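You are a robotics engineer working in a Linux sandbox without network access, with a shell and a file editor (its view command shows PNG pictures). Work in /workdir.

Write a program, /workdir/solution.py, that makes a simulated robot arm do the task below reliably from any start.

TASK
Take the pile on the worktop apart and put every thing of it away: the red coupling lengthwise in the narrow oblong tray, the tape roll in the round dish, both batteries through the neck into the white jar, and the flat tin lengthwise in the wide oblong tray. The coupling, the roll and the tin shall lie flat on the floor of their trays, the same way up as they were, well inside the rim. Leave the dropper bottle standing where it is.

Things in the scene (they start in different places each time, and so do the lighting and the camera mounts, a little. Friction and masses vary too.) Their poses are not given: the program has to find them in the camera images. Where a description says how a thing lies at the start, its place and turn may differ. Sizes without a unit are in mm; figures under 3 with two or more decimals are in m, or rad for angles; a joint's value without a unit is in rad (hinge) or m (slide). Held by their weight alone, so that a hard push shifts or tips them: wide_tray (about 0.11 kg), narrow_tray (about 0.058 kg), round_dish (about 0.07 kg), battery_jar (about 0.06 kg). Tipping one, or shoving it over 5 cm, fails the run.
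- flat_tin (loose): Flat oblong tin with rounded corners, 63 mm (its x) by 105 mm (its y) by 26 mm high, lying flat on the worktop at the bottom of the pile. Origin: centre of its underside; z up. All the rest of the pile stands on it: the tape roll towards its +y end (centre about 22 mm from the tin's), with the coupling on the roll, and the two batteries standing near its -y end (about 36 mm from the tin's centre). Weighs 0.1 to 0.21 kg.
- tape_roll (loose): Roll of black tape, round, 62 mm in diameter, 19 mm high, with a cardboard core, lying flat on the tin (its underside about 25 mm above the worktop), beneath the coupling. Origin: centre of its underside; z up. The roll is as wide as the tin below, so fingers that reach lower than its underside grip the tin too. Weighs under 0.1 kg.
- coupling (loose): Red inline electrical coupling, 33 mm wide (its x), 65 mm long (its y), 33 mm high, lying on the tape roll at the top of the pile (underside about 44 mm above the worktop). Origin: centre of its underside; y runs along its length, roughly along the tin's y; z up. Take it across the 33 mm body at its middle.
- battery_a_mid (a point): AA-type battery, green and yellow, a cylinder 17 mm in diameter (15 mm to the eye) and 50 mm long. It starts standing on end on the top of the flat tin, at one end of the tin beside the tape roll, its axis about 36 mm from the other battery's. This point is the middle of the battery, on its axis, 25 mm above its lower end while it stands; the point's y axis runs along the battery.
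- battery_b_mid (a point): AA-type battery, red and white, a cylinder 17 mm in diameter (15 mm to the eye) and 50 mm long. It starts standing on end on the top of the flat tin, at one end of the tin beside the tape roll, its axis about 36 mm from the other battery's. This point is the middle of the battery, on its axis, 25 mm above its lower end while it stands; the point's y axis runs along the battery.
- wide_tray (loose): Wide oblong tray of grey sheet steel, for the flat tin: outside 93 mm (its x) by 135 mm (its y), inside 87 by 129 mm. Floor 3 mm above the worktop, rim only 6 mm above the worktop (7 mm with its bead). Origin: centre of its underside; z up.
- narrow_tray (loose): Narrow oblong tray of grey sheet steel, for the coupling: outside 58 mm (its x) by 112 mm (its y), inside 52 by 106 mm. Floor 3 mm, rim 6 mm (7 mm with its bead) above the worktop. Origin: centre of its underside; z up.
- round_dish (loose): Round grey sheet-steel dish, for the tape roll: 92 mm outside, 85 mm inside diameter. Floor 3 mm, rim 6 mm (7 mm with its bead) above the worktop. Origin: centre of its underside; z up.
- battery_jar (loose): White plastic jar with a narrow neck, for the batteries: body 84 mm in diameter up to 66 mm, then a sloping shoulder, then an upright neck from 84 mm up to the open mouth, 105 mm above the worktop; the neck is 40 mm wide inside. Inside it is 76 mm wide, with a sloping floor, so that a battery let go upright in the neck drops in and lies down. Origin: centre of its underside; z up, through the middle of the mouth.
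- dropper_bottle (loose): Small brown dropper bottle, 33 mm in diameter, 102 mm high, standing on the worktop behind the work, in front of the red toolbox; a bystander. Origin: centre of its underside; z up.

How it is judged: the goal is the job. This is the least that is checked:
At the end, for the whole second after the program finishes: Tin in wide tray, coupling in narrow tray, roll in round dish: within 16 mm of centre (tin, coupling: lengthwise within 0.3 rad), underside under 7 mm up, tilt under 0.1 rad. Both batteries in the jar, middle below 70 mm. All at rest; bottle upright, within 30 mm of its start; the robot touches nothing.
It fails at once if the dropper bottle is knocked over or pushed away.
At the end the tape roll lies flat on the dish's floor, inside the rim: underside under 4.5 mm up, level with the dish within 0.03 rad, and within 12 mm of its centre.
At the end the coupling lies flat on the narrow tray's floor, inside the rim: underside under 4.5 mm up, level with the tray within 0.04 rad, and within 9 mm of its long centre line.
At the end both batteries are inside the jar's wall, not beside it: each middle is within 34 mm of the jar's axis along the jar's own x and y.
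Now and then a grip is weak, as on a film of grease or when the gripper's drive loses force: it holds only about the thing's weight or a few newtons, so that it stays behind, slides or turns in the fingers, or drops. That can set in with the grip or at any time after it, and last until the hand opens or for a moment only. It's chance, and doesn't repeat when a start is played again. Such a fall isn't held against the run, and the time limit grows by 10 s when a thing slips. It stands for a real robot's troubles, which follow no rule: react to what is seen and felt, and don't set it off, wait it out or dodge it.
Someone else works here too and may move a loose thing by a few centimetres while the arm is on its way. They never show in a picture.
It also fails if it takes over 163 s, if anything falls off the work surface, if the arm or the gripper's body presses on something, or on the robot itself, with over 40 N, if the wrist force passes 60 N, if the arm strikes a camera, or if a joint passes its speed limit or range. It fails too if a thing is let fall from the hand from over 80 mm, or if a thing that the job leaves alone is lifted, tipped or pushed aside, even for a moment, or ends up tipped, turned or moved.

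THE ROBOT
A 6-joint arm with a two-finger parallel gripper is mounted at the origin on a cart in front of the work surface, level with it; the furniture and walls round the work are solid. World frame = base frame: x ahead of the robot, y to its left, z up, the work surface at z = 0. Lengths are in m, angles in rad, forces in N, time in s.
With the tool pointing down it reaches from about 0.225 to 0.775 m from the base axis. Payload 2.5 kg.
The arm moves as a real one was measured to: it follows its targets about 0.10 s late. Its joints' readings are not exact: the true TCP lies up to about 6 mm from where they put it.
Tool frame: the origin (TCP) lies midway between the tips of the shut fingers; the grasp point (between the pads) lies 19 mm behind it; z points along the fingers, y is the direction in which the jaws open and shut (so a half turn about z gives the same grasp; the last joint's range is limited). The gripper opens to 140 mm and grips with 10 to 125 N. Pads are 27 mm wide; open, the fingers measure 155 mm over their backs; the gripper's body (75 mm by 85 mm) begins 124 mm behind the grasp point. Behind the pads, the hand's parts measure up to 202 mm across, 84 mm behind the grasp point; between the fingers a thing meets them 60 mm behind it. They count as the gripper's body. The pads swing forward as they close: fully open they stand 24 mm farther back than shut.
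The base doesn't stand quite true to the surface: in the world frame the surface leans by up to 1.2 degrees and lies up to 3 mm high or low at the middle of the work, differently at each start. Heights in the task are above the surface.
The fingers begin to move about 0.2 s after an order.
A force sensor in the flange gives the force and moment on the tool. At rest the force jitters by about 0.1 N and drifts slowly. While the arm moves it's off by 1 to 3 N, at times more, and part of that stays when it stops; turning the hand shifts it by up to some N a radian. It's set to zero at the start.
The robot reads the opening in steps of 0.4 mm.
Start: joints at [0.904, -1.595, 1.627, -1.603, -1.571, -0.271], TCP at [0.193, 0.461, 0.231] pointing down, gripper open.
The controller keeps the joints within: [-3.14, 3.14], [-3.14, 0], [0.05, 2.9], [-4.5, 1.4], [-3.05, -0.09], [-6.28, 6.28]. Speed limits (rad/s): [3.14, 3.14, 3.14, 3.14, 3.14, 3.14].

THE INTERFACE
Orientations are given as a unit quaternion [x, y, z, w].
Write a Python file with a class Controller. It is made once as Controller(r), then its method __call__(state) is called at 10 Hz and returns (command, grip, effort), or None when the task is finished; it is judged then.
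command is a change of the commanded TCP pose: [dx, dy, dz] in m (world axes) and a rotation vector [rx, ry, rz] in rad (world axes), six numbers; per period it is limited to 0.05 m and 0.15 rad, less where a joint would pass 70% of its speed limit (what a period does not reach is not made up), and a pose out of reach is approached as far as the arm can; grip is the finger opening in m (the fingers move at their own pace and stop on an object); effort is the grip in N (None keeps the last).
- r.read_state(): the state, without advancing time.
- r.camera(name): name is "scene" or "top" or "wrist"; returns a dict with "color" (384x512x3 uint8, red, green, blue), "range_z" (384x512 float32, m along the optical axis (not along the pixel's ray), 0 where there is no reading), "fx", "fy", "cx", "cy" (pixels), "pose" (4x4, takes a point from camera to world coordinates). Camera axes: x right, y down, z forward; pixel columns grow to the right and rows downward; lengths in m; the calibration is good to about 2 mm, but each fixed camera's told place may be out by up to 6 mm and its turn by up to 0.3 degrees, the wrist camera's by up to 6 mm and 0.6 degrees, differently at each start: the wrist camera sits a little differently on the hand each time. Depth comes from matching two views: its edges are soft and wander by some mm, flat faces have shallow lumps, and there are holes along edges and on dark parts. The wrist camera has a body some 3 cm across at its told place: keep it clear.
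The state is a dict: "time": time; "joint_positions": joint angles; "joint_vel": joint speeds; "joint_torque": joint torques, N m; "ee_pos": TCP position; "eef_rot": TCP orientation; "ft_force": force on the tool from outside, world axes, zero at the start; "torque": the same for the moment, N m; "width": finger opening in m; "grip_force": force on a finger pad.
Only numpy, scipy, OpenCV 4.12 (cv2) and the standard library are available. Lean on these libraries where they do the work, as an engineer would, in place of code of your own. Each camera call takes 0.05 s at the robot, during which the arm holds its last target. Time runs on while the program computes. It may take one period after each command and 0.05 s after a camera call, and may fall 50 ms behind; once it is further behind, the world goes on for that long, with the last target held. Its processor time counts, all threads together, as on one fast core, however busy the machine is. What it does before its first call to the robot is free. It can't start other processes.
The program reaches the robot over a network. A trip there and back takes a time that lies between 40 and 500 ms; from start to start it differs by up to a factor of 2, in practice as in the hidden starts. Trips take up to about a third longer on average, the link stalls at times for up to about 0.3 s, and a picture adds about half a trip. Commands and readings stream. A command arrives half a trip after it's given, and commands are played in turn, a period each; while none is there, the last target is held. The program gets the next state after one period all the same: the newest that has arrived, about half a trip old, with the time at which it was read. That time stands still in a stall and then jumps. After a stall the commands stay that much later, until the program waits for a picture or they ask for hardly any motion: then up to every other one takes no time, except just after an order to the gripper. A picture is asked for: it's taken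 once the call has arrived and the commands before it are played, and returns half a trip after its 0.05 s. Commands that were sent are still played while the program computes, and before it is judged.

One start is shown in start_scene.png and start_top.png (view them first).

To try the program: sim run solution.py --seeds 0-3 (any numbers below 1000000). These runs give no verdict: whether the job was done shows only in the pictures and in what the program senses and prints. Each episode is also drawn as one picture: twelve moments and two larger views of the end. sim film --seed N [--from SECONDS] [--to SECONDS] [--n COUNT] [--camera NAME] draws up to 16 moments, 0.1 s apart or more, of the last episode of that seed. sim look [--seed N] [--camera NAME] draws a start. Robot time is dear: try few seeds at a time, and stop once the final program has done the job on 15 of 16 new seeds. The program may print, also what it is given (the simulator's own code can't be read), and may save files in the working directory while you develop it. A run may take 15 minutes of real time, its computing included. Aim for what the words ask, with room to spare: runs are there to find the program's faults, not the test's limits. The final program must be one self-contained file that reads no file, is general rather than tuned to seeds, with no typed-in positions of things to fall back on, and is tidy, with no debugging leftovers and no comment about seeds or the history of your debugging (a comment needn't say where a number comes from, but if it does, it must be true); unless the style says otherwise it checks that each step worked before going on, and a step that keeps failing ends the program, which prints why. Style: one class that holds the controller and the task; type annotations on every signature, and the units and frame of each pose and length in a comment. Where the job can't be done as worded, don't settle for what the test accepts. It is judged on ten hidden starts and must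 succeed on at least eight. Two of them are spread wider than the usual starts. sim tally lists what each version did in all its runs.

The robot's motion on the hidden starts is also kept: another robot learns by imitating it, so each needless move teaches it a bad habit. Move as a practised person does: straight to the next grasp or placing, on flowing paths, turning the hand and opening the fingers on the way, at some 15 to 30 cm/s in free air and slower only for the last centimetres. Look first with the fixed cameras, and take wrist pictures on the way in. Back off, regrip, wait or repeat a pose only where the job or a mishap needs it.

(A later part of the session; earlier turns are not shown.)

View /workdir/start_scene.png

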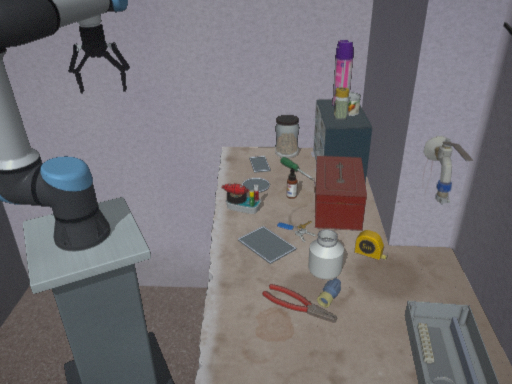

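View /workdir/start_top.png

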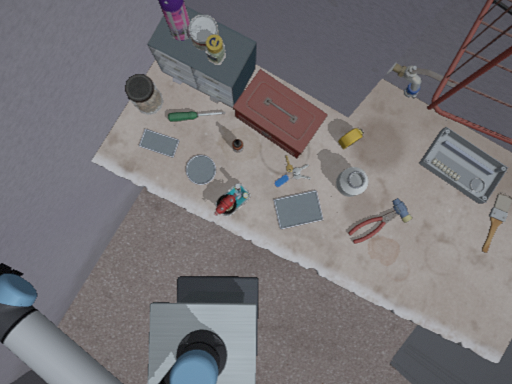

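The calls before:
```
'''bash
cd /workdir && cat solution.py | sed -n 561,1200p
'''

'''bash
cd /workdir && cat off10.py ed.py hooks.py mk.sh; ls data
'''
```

```text
        balls = []   # x, y, z in the tool frame, radius, margin
        if load:
            spec = THINGS[load]
            radius = spec.height / 2
            along = np.linspace(-1, 1, 5) * (spec.length / 2 - radius)
            across = np.linspace(-1, 1, 3) * (spec.width / 2 - radius)
            balls += [(self.hold[0] + a * np.cos(self.hold[2]), y,
                       self.hold[1] - a * np.sin(self.hold[2]), radius, 0.01)
                      for a, y in product(along, across)]
        for side in (-1, 1):
            balls += [(x, side * (half + 0.004), tip - z, 0.0045, 0.01)
                      for x, z in product((-0.009, 0.009), (0.0045, 0.02, 0.036, 0.052))]
            balls += [(0, side * (half + 0.004), tip - 0.0045, 0.0045, 0.01),
                      (0, side * (half + 0.014), tip - 0.078, 0.018, 0.02),
                      (0, side * (half / 2 + 0.031), -0.120, 0.019, 0.02),
                      (0, side * (half / 2 + 0.008), -0.115, 0.016, 0.02),
                      (0, side * 0.046, -0.155, 0.02, 0.02)]
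        balls += [(0, 0, -0.185, 0.048, 0.025), (0, 0, -0.24, 0.048, 0.025),
                  (*self.mount[:3, 3], 0.022, 0.025), (0, 0, -0.343, 0.06, 0.025)]
        balls = np.array(balls)
        turns = self._rotations(poses)
        centres = poses[:, None, :3] + balls[:, :3] @ turns.transpose(0, 2, 1)
        # The arm's two wrist offsets: 0.0997 m across the tool's axis, 0.1333 m along the elbow's.
        wrist = centres[:, -1]
        azimuth = np.arctan2(wrist[:, 1], wrist[:, 0]) \
            - np.arcsin(0.1333 / np.maximum(np.hypot(wrist[:, 0], wrist[:, 1]), 0.14))
        elbow_axis = np.stack([-np.sin(azimuth), np.cos(azimuth), 0 * azimuth], 1)
        inward = np.cross(elbow_axis, turns[:, :, 2])
        second = wrist + 0.0997 * inward / np.linalg.norm(inward, axis=1, keepdims=True)
        links = np.stack([second, second - 0.1333 * elbow_axis], 1)
        return (np.concatenate([centres, links], 1), np.append(balls[:, 3], [0.06, 0.06]),
                np.append(balls[:, 4], [0.025, 0.025]))

    @staticmethod
    def _cells(points: Array) -> tuple[Array, Array]:
        """Height-map indices of work-frame points (m), held within the map."""
        cells = ((points[..., :2] - MAP_ORIGIN) / MAP_CELL).astype(int)
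        return (np.clip(cells[..., 0], 0, MAP_SHAPE[0] - 1),
                np.clip(cells[..., 1], 0, MAP_SHAPE[1] - 1))

    def _pixel(self, point: Array) -> tuple[int, int]:
        """Where OpenCV draws a work-frame point (m) in the height map."""
        i, j = self._cells(point)
        return int(j), int(i)

    def _tallest(self, point: Array, reach: float) -> float:
        """The map's greatest height (m) in the square that reaches (m) round a work-frame point."""
        (i, j), cells = self._cells(point), round(reach / MAP_CELL)
        return float(self.heights[max(i - cells, 0):i + cells + 1,
                                  max(j - cells, 0):j + cells + 1].max())

    def _update_map(self, view: Record) -> None:
        """Overwrite the height map with what a picture shows."""
        step, ceiling = (2, 0.112) if view.near else (1, 0.4)   # px, m
        moving = cv2.dilate((view.hand | view.load).view(np.uint8), np.ones((9, 9))) > 0
        points = view.points[::step, ::step][(view.valid & ~moving)[::step, ::step]]
        points = points[(points[:, 2] > -0.01) & (points[:, 2] < ceiling)
                        & (np.hypot(points[:, 0], points[:, 1]) > 0.25)]
        seen = np.full(self.heights.size, -1.0, np.float32)
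        np.maximum.at(seen, np.ravel_multi_index(self._cells(points), MAP_SHAPE), points[:, 2])
        seen = seen.reshape(MAP_SHAPE)
        # Thin tall parts, like the jar's lip, show poorly: they stay while their base is there.
        stays = (seen == -1) | ((self.heights > np.maximum(seen, 0.085))
                                & (cv2.dilate(seen, np.ones((3, 3))) > 0.06))
        self.heights = np.maximum(np.where(stays, self.heights, seen), self.furniture)

    def _erase(self, heights: Array, name: str, thing: Record) -> None:
        """Take a thing out of a height map (m)."""
        spec = THINGS[name]
        rise = spec.length * abs(thing.axis[2]) + spec.height * np.hypot(*thing.axis[:2])
        reach = thing.axis[:2] * (spec.length - spec.width) / 2
        ends = [self._pixel(thing.centre[:2] + side * reach) for side in (-1, 1)]
        margin = 0.024 if name == "tin" else 0.012   # m; the tin's corners need more
        mask = cv2.line(np.zeros(MAP_SHAPE, np.uint8), *ends, 1,
                        round((spec.width + margin) / MAP_CELL))
        mask = (mask > 0) & (heights < thing.centre[2] + rise / 2 + 0.008)
        heights[mask] = np.minimum(heights[mask], thing.centre[2] - rise / 2)

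    @staticmethod
    def _distance_field(heights: Array) -> Array:
        """For each map level and cell, the level distance (m) to anything higher."""
        return np.stack([cv2.distanceTransform((heights <= level).view(np.uint8), cv2.DIST_L2, 3)
                         for level in MAP_LEVELS.astype(np.float32)]) * np.float32(MAP_CELL)

    def _distances(self, field: Array, points: Array) -> Array:
        """Distance (m) from work-frame points (n x k x 3) to the nearest obstacle; within one,
        minus their depth in it, counted up to two levels."""
        i, j = self._cells(points)
        tops = np.concatenate([MAP_LEVELS[:-2] + 0.002, [MAP_LEVELS[-1], np.inf]])
        above = np.maximum(0, points[..., 2] - tops[:, None, None])
        squares = np.minimum(field[:, i, j], 1) ** 2 + above ** 2
        return np.sqrt(squares.min(0)) - 0.004 * np.minimum(2, (squares == 0).sum(0))

    # ------------------------------------------------------------------ motion

    @staticmethod
    def _rotations(poses: Array) -> Array:
        """Tool-to-work rotation matrices (n x 3 x 3) of hand poses (n x 5)."""
        angles = np.stack([poses[:, 3], -poses[:, 4], np.full(len(poses), np.pi)], 1)
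        return Rotation.from_euler("ZYX", angles).as_matrix()

    def _frame(self, pose: Any) -> Array:
        """A hand pose as a 4x4 matrix, tool frame -> work frame."""
        frame = np.eye(4)
        frame[:3, :3] = self._rotations(np.array([pose], float))[0]
        frame[:3, 3] = pose[:3]
        return frame

    @staticmethod
    def _pose_of(frame: Array, near_yaw: float) -> Array:
        """The hand pose of a tool frame (4x4), with the yaw (rad) nearest to the one given."""
        yaw = np.arctan2(frame[1, 0], frame[0, 0])
        yaw += 2 * np.pi * np.round((near_yaw - yaw) / (2 * np.pi))
        return np.array([*frame[:3, 3], yaw, np.arcsin(frame[2, 0])])

    def _measured(self) -> Array:
        """The tool frame -> world frame matrix (4x4) that the robot reads."""
        frame = np.eye(4)
        frame[:3, :3] = Rotation.from_quat(self.state["eef_rot"]).as_matrix()
        frame[:3, 3] = self.state["ee_pos"]
        return frame

    def _measured_pose(self) -> Array:
        """The hand pose that the robot reads, z counted like that of the commanded one."""
        return self._pose_of(self.to_work @ self._measured(), self.pose[3]) - self.ground * UP

    @staticmethod
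    def _curve(controls: list[Array], count: int = 120) -> Array:
        """Hand poses (count x 5) along the B-spline that the given hand poses steer."""
        degree = min(3, len(controls) - 1)
        knots = np.pad(np.linspace(0, 1, len(controls) - degree + 1), degree, "edge")
        return BSpline(knots, np.array(controls), degree)(np.linspace(0, 1, count))

    def _travel(self, goal: Array, opening: float, lift: float, arrival: float = 0.05,
                load: Optional[str] = None) -> Steps:
        """Move to a hand pose on the shortest arc that is clear, rising by at least lift (m)
        first and arriving at the given speed (m/s). An empty hand takes the opening (m) on the
        way. Returns what went wrong, or an empty string."""
        start, field = self.pose.copy(), self._distance_field(self.heights)
        span = np.linalg.norm(goal[:2] - start[:2])
        sideways = np.array([start[1] - goal[1], goal[0] - start[0], 0, 0, 0]) / max(span, 0.2)
        plans = []
        for rise, fall, bow in product((0, 0.03, 0.06, 0.1, 0.15), (0, 0.03, 0.06, 0.1, 0.15),
                                       (0, -0.05, 0.05)):
            first = start + (lift + rise) * UP
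            last = goal + (fall + min(0.02, span / 5)) * UP
            plans.append([start, (start + first) / 2, first,
                          0.7 * first + 0.3 * last + bow * sideways,
                          0.25 * first + 0.75 * last + bow * sideways, last, goal])
        lengths = np.linalg.norm(np.diff(np.array(plans)[..., :3], axis=1), axis=2).sum(1)
        best, best_cost = plans[0], np.inf
        for index in np.argsort(lengths):
            if lengths[index] >= best_cost:
                break
            poses = self._curve(plans[index], 30)
            # Close to either end the hand may be as near to things as the grasp or release needs.
            leeway = np.minimum(np.linalg.norm(poses[:, :2] - start[:2], axis=1),
                                np.linalg.norm(poses[:, :2] - goal[:2], axis=1) + 0.03)
            centres, radii, _ = self._spheres(poses, opening, load)
            margin = np.minimum(0.022, leeway / 2 - 0.004)[:, None]
            shortfall = np.maximum(0, margin + radii - self._distances(field, centres))
            cost = lengths[index] + 30 * shortfall[leeway > 0.004].max(initial=0)
            if cost < best_cost:
                best, best_cost = plans[index], cost
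        return (yield from self._follow(self._curve(best), arrival=arrival,
                                        opening=None if load else opening))

    def _descend(self, goal: Array, opening: float) -> Steps:
        """Go down to the hand pose last planned for an opening (m): straight and slow at the end,
        slower still where it is tight. Returns what stopped it early, or an empty string."""
        over = np.array([*goal[:2], self.pose[2], *goal[3:]])
        curve = self._curve([self.pose, 0.87 * over + 0.13 * goal, 0.55 * over + 0.45 * goal, goal])
        room = self._rate(curve, opening)[1]
        if room[-1] < -2 * TIGHT:
            raise RuntimeError("there is no room for the hand to go down")
        limit = np.minimum(0.02 + 4 * (curve[:, 2] - goal[2]),
                           np.clip(0.012 + 10 * (room - TIGHT), 0.012, 0.13))   # m/s
        return (yield from self._follow(curve, limit, 0.05, force_limit=TOUCH_FORCE))

    def _follow(self, curve: Array, limit: Any = SPEED, departure: float = 0.0,
                arrival: float = 0.0, opening: Optional[float] = None,
                force_limit: float = BUMP_FORCE) -> Steps:
        """Run along hand poses (n x 5) within speed limits (m/s), watching force (N) and grip.
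        Returns what stopped it early, or an empty string."""
        steps = np.diff(curve, axis=0) * [1, 1, 1, TURN_RADIUS, TURN_RADIUS]
        lengths = np.maximum(np.linalg.norm(steps, axis=1), 1e-9)
        path = np.concatenate([[0], np.cumsum(lengths)])
        bend = np.linalg.norm(np.diff(steps / lengths[:, None], axis=0), axis=1) / lengths[1:]
        limit = limit * (1 - 0.4 * np.abs(curve[:, 4]))   # a leaning hand needs faster wrist joints
        speed = np.minimum(limit, np.sqrt(1.5 * ACCELERATION / np.pad(bend + 1e-6, 1, "edge")))
        speed[0], speed[-1] = min(departure, speed[0]), arrival
        reachable = speed ** 2 + 2 * ACCELERATION * np.abs(path[:, None] - path)
        speed = np.sqrt(reachable.min(1))
        times = np.concatenate([[0], np.cumsum(2 * lengths / (speed[1:] + speed[:-1]))])
        rest = self.state["ft_force"].copy()   # N, follows the sensor's slow drift
        for time in np.linspace(0, times[-1], int(np.ceil(times[-1] / PERIOD)) + 1)[1:]:
            before = self.pose
            self.pose = np.array([np.interp(time, times, column) for column in curve.T])
            if opening is not None and np.interp(time, times, path) > min(0.03, path[-1] / 2):
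                self.opening = opening
            yield
            force = self.state["ft_force"] - rest
            rest += 0.1 * force
            if np.linalg.norm(force) > force_limit:
                self.pose = self._measured_pose()
                return CONTACT
            if self.held_width and self.state["width"] < self.held_width - 0.005:
                self.missing_at = self._measured_pose()[:3]
                self.opening, self.held_width = self.held_width + 0.024, 0.0
                stride = self.pose - before
                for share in (0.65, 0.3):
                    self.pose = self.pose + share * stride * [1, 1, stride[2] > 0, 1, 1]
                    yield
                return "slipped out of the fingers"
        return ""

    def _open(self, opening: float) -> Steps:
        """Open the fingers (m) with the arm at rest. Should the robot have cut a command short,
        carry on from where it really stands."""
        self.opening, self.held_width = opening, 0.0
        yield from self._wait(lambda: self.state["width"] > opening - 0.004, 1.5)
        at_rest = np.abs(self.state["joint_vel"]).max() < 0.01
        if at_rest and np.linalg.norm((self._measured_pose() - self.pose)[:3]) > 0.003:
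            self.pose, self.sent = self._measured_pose(), self._measured()

    def _wait(self, done: Callable[[], bool], patience: float) -> Steps:
        """Keep still until a condition holds, for at most the given time (s)."""
        deadline = self.state["time"] + patience
        while not done() and self.state["time"] < deadline:
            yield

    # ------------------------------------------------------------------ pictures

    def _calibrate_wrist(self) -> None:
        """Correct the wrist camera's mount by where it shows the open fingers' tips."""
        shot = self.robot.camera("wrist")
        self.told_mount = np.linalg.inv(self._measured()) @ shot["pose"]
        self.mount = self.told_mount.copy()
        grey, depth = shot["color"].mean(2), shot["range_z"]
        close = cv2.dilate(((depth > 0) & (depth < 0.215)).view(np.uint8), np.ones((7, 7)))
        rows, columns = np.nonzero((close > 0) & (grey < 45))
        corners = []   # px, the corner of each pad's tip that is nearest to the camera
        for side in (-1, 1):
            mine = side * (columns - shot["cx"]) > 0
            if not mine.any():
                return
            corner = np.argmin(2 * rows[mine] + side * columns[mine])
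            v, u = rows[mine][corner], columns[mine][corner]
            across = grey[v + 4:v + 14, u - 5:u + 6].mean(0)[::-side]
            down = grey[v - 5:v + 6, u + 4 * side - 1:u + 4 * side + 2].mean(1)[::-1]
            dark = [np.clip((p[-1] - p) / max(p[-1] - p[0], 1), 0, 1).sum() for p in (across, down)]
            corners.append([u + side * (5.5 - dark[0]), v + 5.5 - dark[1]])
< truncated lines 253-377 >
...arch) + 1
        laid = cv2.warpPerspective(evidence, view.projection @ grid, (size, size),
                                   flags=cv2.INTER_LINEAR | cv2.WARP_INVERSE_MAP)
        y, x = (np.indices((2 * reach + 1,) * 2, np.float32) - reach) * cell
        best = (-np.inf, near[:2], 0.0)
        for yaw in yaws:
            cos, sin = float(np.cos(yaw)), float(np.sin(yaw))
            outside = np.hypot(x, y) - shape.length / 2 if shape.round else np.maximum(
                np.abs(cos * x + sin * y) - shape.length / 2,
                np.abs(cos * y - sin * x) - shape.width / 2)
            template = np.clip(-outside / 0.002, -1, 1) * np.where(
                outside > -band, outside < band, 0.15).astype(np.float32)
            scores = cv2.matchTemplate(laid, template / np.abs(template).sum(), cv2.TM_CCORR)
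            _, score, _, place = cv2.minMaxLoc(scores)
            if score > best[0]:
                best = (score, near[:2] + (np.array(place) - search) * cell, float(yaw))
        return best

    def _fit_jar(self, view: Record, centre: Array) -> Optional[Array]:
        """The jar's axis (x, y in m, work frame) from its lip and shoulder, given a rough one."""
        points = view.points[view.valid & (np.abs(view.height - 0.085) < 0.023)].astype(float)
        points = points[np.linalg.norm(points[:, :2] - centre, axis=1) < 0.05]
        if len(points) < 200:
            return None
        points = points[::1 + len(points) // 400]

        def gaps(base: Array) -> Array:
            radius = np.linalg.norm(points[:, :2] - base[:2], axis=1)
            return self._gaps(np.column_stack([radius, points[:, 2] - base[2]]), JAR_OUTLINE)

        fit = least_squares(gaps, [*centre, 0], loss="cauchy", f_scale=0.0015, x_scale=0.001,
                            max_nfev=20)
        return fit.x[:2] if np.median(fit.fun) < 0.002 else None

    # ------------------------------------------------------------------ finding things

    def _find(self, view: Record, name: str, near: Array, radius: float) -> list[Record]:
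        """The things of that name within a radius (m) of a work-frame point, nearest first."""
        if name == "battery":
            return self._find_batteries(view, near, radius)
        thing = (self._find_coupling(view, near, radius) if name == "coupling"
                 else self._find_flat(view, name, near, radius))
        return [thing] if thing else []

    def _blobs(self, view: Record, mask: Array, near: Array, radius: float, join: float,
               area: float) -> list[Array]:
        """Pixel indices of the mask's patches around a work-frame point, nearest first. Gaps up
        to join (m) are bridged; furniture and patches under the given area (m^2) are left out."""
        points, pixels = view.points.reshape(-1, 3), np.flatnonzero(mask)
        free = cv2.dilate(self.furniture, np.ones((7, 7))) == 0
        pixels = pixels[free[self._cells(points[pixels])]]
        mask = np.zeros(mask.shape, np.uint8)
        mask.flat[pixels] = 1
        size = max(1, round(join / view.pixel))
        _, labels = cv2.connectedComponents(cv2.dilate(mask, np.ones((size, size))))
        labels = labels.ravel()[pixels]
        large = np.flatnonzero(np.bincount(labels) * view.pixel ** 2 > area)
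        blobs = [pixels[labels == label] for label in large]
        away = [np.linalg.norm(points[blob, :2].mean(0) - near[:2]) for blob in blobs]
        return [blobs[index] for index in np.argsort(away) if away[index] < radius]

    @staticmethod
    def _extent(points: Array) -> tuple[Array, Array, Array]:
        """Middle (m), principal directions (rows) and sizes along them (m) of a set of points."""
        mean = points.mean(0)
        directions = np.linalg.eigh(np.cov(points.T))[1].T[::-1]
        low, high = np.percentile((points - mean) @ directions.T, [0.5, 99.5], axis=0)
        return mean + (low + high) / 2 @ directions, directions, high - low

    @staticmethod
    def _gaps(points: Array, outline: Any) -> Array:
        """Distances (m) from 2D points (n x 2, m) to a line through the given corners."""
        corners = np.array(outline)
        edges = np.diff(corners, axis=0)
        offsets = points[:, None] - corners[:-1]
        shares = np.clip((offsets * edges).sum(2) / (edges ** 2).sum(1), 0, 1)
        return np.sqrt(((offsets - shares[..., None] * edges) ** 2).sum(2).min(1))

    def _fit_rod(self, name: str, points: Array, centre: Array, axis: Array) -> Optional[Record]:
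        """Fit the coupling or a lying battery to work-frame points (m), from a rough pose."""
        points = points[::1 + len(points) // 250]

        def axis_of(guess: Array) -> Array:
            return self._rotations(guess[None])[0, :, 0]

        def gaps(guess: Array) -> Array:
            offsets, direction = points - guess[:3], axis_of(guess)
            along = offsets @ direction
            across = np.linalg.norm(offsets - along[:, None] * direction, axis=1)
            return self._gaps(np.column_stack([np.abs(along), across]), THINGS[name].outline)

        fits = []   # a slanting view hides the far end, so the rough pose may be off lengthwise
        for shift, slope in ((0, np.arcsin(axis[2])), (-0.012, 0), (0.012, 0)):
            start = [*(centre + shift * axis * [1, 1, 0]), np.arctan2(axis[1], axis[0]), slope]
            fits.append(least_squares(gaps, start, loss="soft_l1", f_scale=0.001, max_nfev=15,
                                      x_scale=[0.001, 0.001, 0.001, 0.03, 0.03]))
            if abs(fits[0].x[4]) < 0.05:
                break
        fit = min(fits, key=lambda result: result.cost)
        if np.median(fit.fun) > 0.0015:
            return None
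        frame = self._frame(fit.x)
        return Record(centre=fit.x[:3], axis=frame[:3, 0], up=-frame[:3, 2])

    def _find_coupling(self, view: Record, near: Array, radius: float) -> Optional[Record]:
        red = view.valid & (view.green < -0.3) & (view.blue < -0.27) \
            & (view.height > 0.015) & (view.height < 0.11)
        for blob in self._blobs(view, red, near, radius, 0.003, 0.0007):
            points = view.points.reshape(-1, 3)[blob].astype(float)
            middle, directions, sizes = self._extent(points[:, :2])
            if not (0.045 < sizes[0] < 0.11 and 0.016 < sizes[1] < 0.05):
                continue
            centre = np.array([*middle, np.median(points[:, 2]) - 0.011])
            if not view.near:
                return Record(centre=centre, axis=np.array([*directions[0], 0.0]), up=UP[:3])
            thing = self._fit_rod("coupling", points, centre, self._extent(points)[1][0])
            if thing is not None:
                thing.screws = self._screws(view, thing)
                return thing
        return None

    @staticmethod
    def _screws(view: Record, thing: Record) -> Array:
        """The work-frame direction in which the coupling's two screw heads face: at the start
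        nearly upward. Zero if they do not show."""
        offsets = view.points[view.valid & (view.green > -0.3)
                              & (view.height > thing.centre[2] - 0.008)] - thing.centre
        along = offsets @ thing.axis
        outward = offsets - along[:, None] * thing.axis
        heads = outward[(np.abs(np.abs(along) - 0.019) < 0.006)
                        & (np.linalg.norm(outward, axis=1) < 0.018)]
        if len(heads) * view.pixel ** 2 < 0.000012:
            return np.zeros(3)
        direction = np.median(heads, axis=0)
        return direction / np.linalg.norm(direction)

    def _find_batteries(self, view: Record, near: Array, radius: float) -> list[Record]:
        """Batteries outside the jar, standing or lying: thin things above their surroundings."""
        spec = THINGS["battery"]
        window = np.ones((2 * round(0.016 / view.pixel) + 1,) * 2)
        floor = cv2.erode(np.where(view.valid & (view.height > -0.01), view.height, 1), window)
        rise = view.height - cv2.dilate(np.where(floor < 1, floor, 0), window)
        thin = view.valid & (view.height < 0.09)
        found = []
        for blob in self._blobs(view, thin & (rise > 0.028), near, radius, 0, 0.0001):
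            points = view.points.reshape(-1, 3)[blob].astype(float)
            top = np.percentile(points[:, 2], 80)
            end = points[np.abs(points[:, 2] - top) < 0.0025]
            if len(end) * view.pixel ** 2 > 0.00008 and top > spec.length - 0.004:
                centre, _, sizes = self._extent(end[:, :2])
                topmost = self._tallest(centre, 0.012) < top + 0.01   # not a bottle's shoulder
                if sizes[0] < 0.02 and sizes[1] > 0.008 and topmost:
                    middle = np.array([*centre, np.median(end[:, 2]) - spec.length / 2])
                    found.append(Record(centre=middle, axis=UP[:3], up=UP[:3]))
        for blob in self._blobs(view, thin & (rise > 0.0095), near, radius, 0, 0.0003):
            points = view.points.reshape(-1, 3)[blob].astype(float)
            centre, directions, sizes = self._extent(points)
            if (0.04 < sizes[0] < 0.058 and sizes[1] < 0.02 and abs(directions[0, 2]) < 0.75
                    and np.median(view.light.ravel()[blob]) > -1.7
                    and np.percentile(rise.ravel()[blob], 75) > 0.013):
                found.append(self._fit_rod("battery", points, centre - 0.005 * UP[:3],
                                           directions[0]))
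        found = [thing for thing in found if thing and not self._over_jar(thing.centre, 0.04)]
        return sorted(found, key=lambda thing: np.linalg.norm(thing.centre[:2] - near[:2]))

    def _find_flat(self, view: Record, name: str, near: Array, radius: float) -> Optional[Record]:
        """The roll (black) or the tin (turquoise lid), from the outline of its upper face."""
        spec, cloud = THINGS[name], view.points.reshape(-1, 3)
        if name == "roll":
            colour = (view.light < -1.05) & (np.abs(view.green) < 0.45) & (np.abs(view.blue) < 0.6)
        else:
            colour = (view.green > 0.5) & (np.abs(view.blue - view.green - 0.1) < 0.25)
        raised = view.valid & (view.height > 0.008) & (view.height < 0.09)
        for blob in self._blobs(view, raised & colour, near, radius, 0.04, 0.0003):
            origin, normal = self._dominant_plane(cloud[blob].astype(float))
            if normal[2] < 0.5:
                continue
            offsets = view.points - origin.astype(np.float32)
            face = raised & (np.abs(offsets @ normal.astype(np.float32)) < 0.003) \
                & (np.hypot(offsets[..., 0], offsets[..., 1]) < spec.length)
            if name == "roll":
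                face &= colour
            face = cv2.morphologyEx(face.view(np.uint8), cv2.MORPH_OPEN, np.ones((3, 3)))
            count, labels = cv2.connectedComponents(face)
            touched = np.bincount(labels.ravel()[blob], minlength=count) > 20
            touched[0] = False
            if not touched.any():
                continue
            first = np.cross([0, 1, 0], normal)
            basis = np.array([first, np.cross(normal, first)]) / np.linalg.norm(first)
            flat = ((view.points[touched[labels]] - origin) @ basis.T * 1000).astype(np.float32)
            if name == "roll":
                middle, reach = cv2.minEnclosingCircle(cv2.convexHull(flat))
                sizes, axis = np.array([2 * reach] * 2), np.cross(np.cross(normal, UP[:3]), normal)
                axis = axis if normal[2] < 0.99 else basis[0]
            else:
                middle, sizes, angle = cv2.minAreaRect(flat)
                angle = np.radians(angle + 90 * (sizes[0] < sizes[1]))
                sizes, axis = np.sort(sizes)[::-1], [np.cos(angle), np.sin(angle)] @ basis
            if np.abs(sizes / 1000 - [spec.length, spec.width]).max() < 0.008:
                centre = origin + np.array(middle) / 1000 @ basis - normal * spec.height / 2
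                return Record(centre=centre, axis=axis / np.linalg.norm(axis), up=normal)
        return None

    def _dominant_plane(self, points: Array) -> tuple[Array, Array]:
        """A point (m) and the upward normal of the plane that most of the points (m) lie in."""
        points = points[::1 + len(points) // 800]
        triples = points[self.rng.integers(len(points), size=(40, 3))]
        normals = np.cross(triples[:, 1] - triples[:, 0], triples[:, 2] - triples[:, 0])
        normals /= np.linalg.norm(normals, axis=1, keepdims=True) + 1e-12
        close = np.abs(normals @ points.T - (normals * triples[:, 0]).sum(1)[:, None]) < 0.002
        points = points[close[np.argmax(close.sum(1) * normals.any(1))]]
        normal = self._extent(points)[1][2]
        return points.mean(0), normal * np.sign(normal[2])

    def _refit_hold(self, view: Record, name: str, rim: float) -> None:
        """Check how the thing sits in the fingers, above a rim's height (m); it may have slid or
        turned."""
        spec = THINGS[name]
        aloft = view.load & (view.height > rim + 0.004) \
            & (np.abs(view.in_tool[..., 1]) < 0.35 * spec.width)
        _, labels = cv2.connectedComponents(aloft.view(np.uint8))
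        points, labels = view.in_tool[aloft], labels[aloft]
        between_pads = (np.abs(points[:, 0]) < 0.025) & (points[:, 2] < 0.01)
        points = points[np.isin(labels, labels[between_pads])]   # not a tall neighbour
        if len(points) < 60:
            return
        points = points[::1 + len(points) // 300].astype(float)
        weights = np.array([0.05, 0.05, 0.002, 0.002])   # a weak pull towards the expected hold
        outline = spec.outline + [(spec.length / 2, -spec.height / 2)]   # the underside never shows

        def gaps(hold: Array) -> Array:
            cos, sin = np.cos(hold[2]), np.sin(hold[2])
            along, across = np.array([[cos, -sin], [-sin, -cos]]) @ (points[:, ::2] - hold[:2]).T
            if name == "roll":
                along = np.hypot(along, points[:, 1])
            if name in ("roll", "tin"):
                across = across + hold[3] * points[:, 1]
            else:
                across = np.hypot(across, points[:, 1])
            section = np.column_stack([np.abs(along), across])
            return np.concatenate([self._gaps(section, outline), weights * (hold - self.hold)])

        fits = []
        for turn in (0, -0.4, 0.4, -0.8, 0.8, -1.3, 1.3):
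            fits.append(least_squares(gaps, self.hold + [0, 0, turn, 0], loss="soft_l1",
                                      f_scale=0.001, x_scale=[0.001, 0.001, 0.03, 0.03],
                                      max_nfev=15))
            if np.percentile(fits[-1].fun, 80) < 0.0018:
                break
        fit = min(fits, key=lambda result: result.cost)
        change = np.abs(fit.x - self.hold) > [0.004, 0.0015, 0.07, 0.04]
        if change.any() and np.median(fit.fun) < 0.002:
            print(f"{self.state['time']:.1f} s, {name}: moved in the fingers, allowing for it")
            self.hold = fit.x
```

```text
from show import *
import glob,collections
for key in [f[6:12] for f in sorted(glob.glob('data/r*.pkl'))]:
    D=load(key); c0,v=view(D,1); c0._update_map(v); fur=np.where(c0.heights>.115,c0.heights,0); H=c0.heights
    seen=collections.defaultdict(list)
    for i,r in enumerate(D['rec']):
        if r['cam']!='wrist' or i==0 or r['held']: continue
        c,v=view(D,i); c.furniture=fur; c.heights=H; c._update_map(v); H=c.heights
        for n in S.THINGS:
            for t in c._find(v,n,np.array([.5,0,0]),1.):
                for e in seen[n]:
                    if np.linalg.norm(e[0]-t.centre)<.015: e[1].append(i); break
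                else: seen[n].append((t.centre,[i]))
    print(key,' | '.join(n[:3]+' '+' '.join('%s:%d'%((p*1e3).astype(int).tolist(),len(l)) for p,l in e) for n,e in seen.items()).replace(', ',','))
s=open('solution.py').read()
def rep(a,b,n=1):
    global s
    assert s.count(a)==n,(s.count(a),a)
    s=s.replace(a,b)
def between(a,b,new):
    global s
    i=s.index(a); j=s.index(b,i); s=s[:i]+new+s[j:]
def save(): open('solution.py','w').write(s)


import pickle as _pk, time as _tm, os as _os
_Base = Controller
class Controller(_Base):
    def __init__(s, r):
        s.rec = []; s.log = []; s.cpu=[]
        class R:
            def camera(_, n):
                c = r.camera(n); s.rec.append(dict(cam=n, shot=c, state=r.read_state(), calls=[], hold=getattr(s,'hold',None), held=s.held_width, ground=s.ground)); return c
            def read_state(_): return r.read_state()
        super().__init__(R())
        np.set_printoptions(precision=4, suppress=True, linewidth=200)
    def P(s,*a): print('  [%.1f]'%s.state['time'],*a)
    def __call__(s, st):
        t=_tm.process_time()
        try: out = super().__call__(st)
        except Exception:
            import traceback; print(traceback.format_exc()); out=None
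        s.cpu.append(_tm.process_time()-t)
        s.log.append((st, s.pose.copy(), s.opening, s.ground))
        if out is None:
            try:
                s.robot.camera('top')
            except Exception: pass
            print('key',s.dump(),'rooms',getattr(s,'rooms',[]),'cpu top',np.sort(s.cpu)[::-1][:4].round(2))
        return out
    def _find(s, view, name, near, radius):
        ts=super()._find(view,name,near,radius); s.rec[-1]['calls'].append((name,near,radius))
        if VERB or not ts: s.P('#%d'%(len(s.rec)-1),name,*['%s d%s axis%s tilt %.3f'%((t.centre*1000).round(1),((t.centre-near)*1000).round(1),t.axis.round(2),np.arccos(min(1,t.up[2])))+str(getattr(t,'screws','')) for t in ts] or ['NONE'])
        return ts
    def _find_container(s, view, name, near, radius):
        t=super()._find_container(view,name,near,radius); s.rec[-1]['calls'].append((name,near,radius))
        if VERB or t is None: s.P('#%d'%(len(s.rec)-1),name,'NONE' if t is None else '%s d%s yaw %.3f'%((t.centre[:2]*1000).round(1),((t.centre-near)[:2]*1000).round(1),t.yaw),'score %.2f'%s.sc)
        return t
    def _match(s,*a):
        o=_Base._match(*a); s.sc=o[0]; return o
    def _refit_hold(s,view,name,rim):
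        h=s.hold.copy(); super()._refit_hold(view,name,rim)
        if VERB or np.any(h!=s.hold): s.P('#%d hold'%(len(s.rec)-1),h,s.hold)
    def _descend(s,goal,o):
        s.room=s._rate(goal[None],o)[1][0]
        s.rooms=getattr(s,'rooms',[])+[round(float(s.room)*1000)]
        if VERB: s.P('descend',s.pose,goal,'open',round(s.opening,3),'room %.4f'%s.room); s.dump()
        return (yield from super()._descend(goal,o))
    def dump(s):
        key='%06d'%int(abs(s.rec[1]['shot']['pose'][0,3])*1e6)
        _pk.dump(dict(rec=s.rec,log=s.log,to_work=s.to_work,mount=s.mount,told=s.told_mount,containers=s.containers),open('data/r%s.pkl'%key,'wb'))
        return key
(cat solution.py; echo "VERB=${1:-1}"; cat hooks.py; [ -n "$2" ] && cat $2) > dev.py
true
fly.pkl
g0_404747.pkl
g10_390340.pkl
g11_349025.pkl
g1_382802.pkl
g2_356065.pkl
g3_400329.pkl
g4_359231.pkl
g5_363465.pkl
g6_386397.pkl
g7_370642.pkl
g8_375016.pkl
g9_367226.pkl
r330107.pkl
r344961.pkl
r345858.pkl
r349025.pkl
r356065.pkl
r357332.pkl
r359231.pkl
r360443.pkl
r363465.pkl
r367226.pkl
r370642.pkl
r373338.pkl
r375016.pkl
r386397.pkl
r390340.pkl
r398432.pkl
r400329.pkl
```

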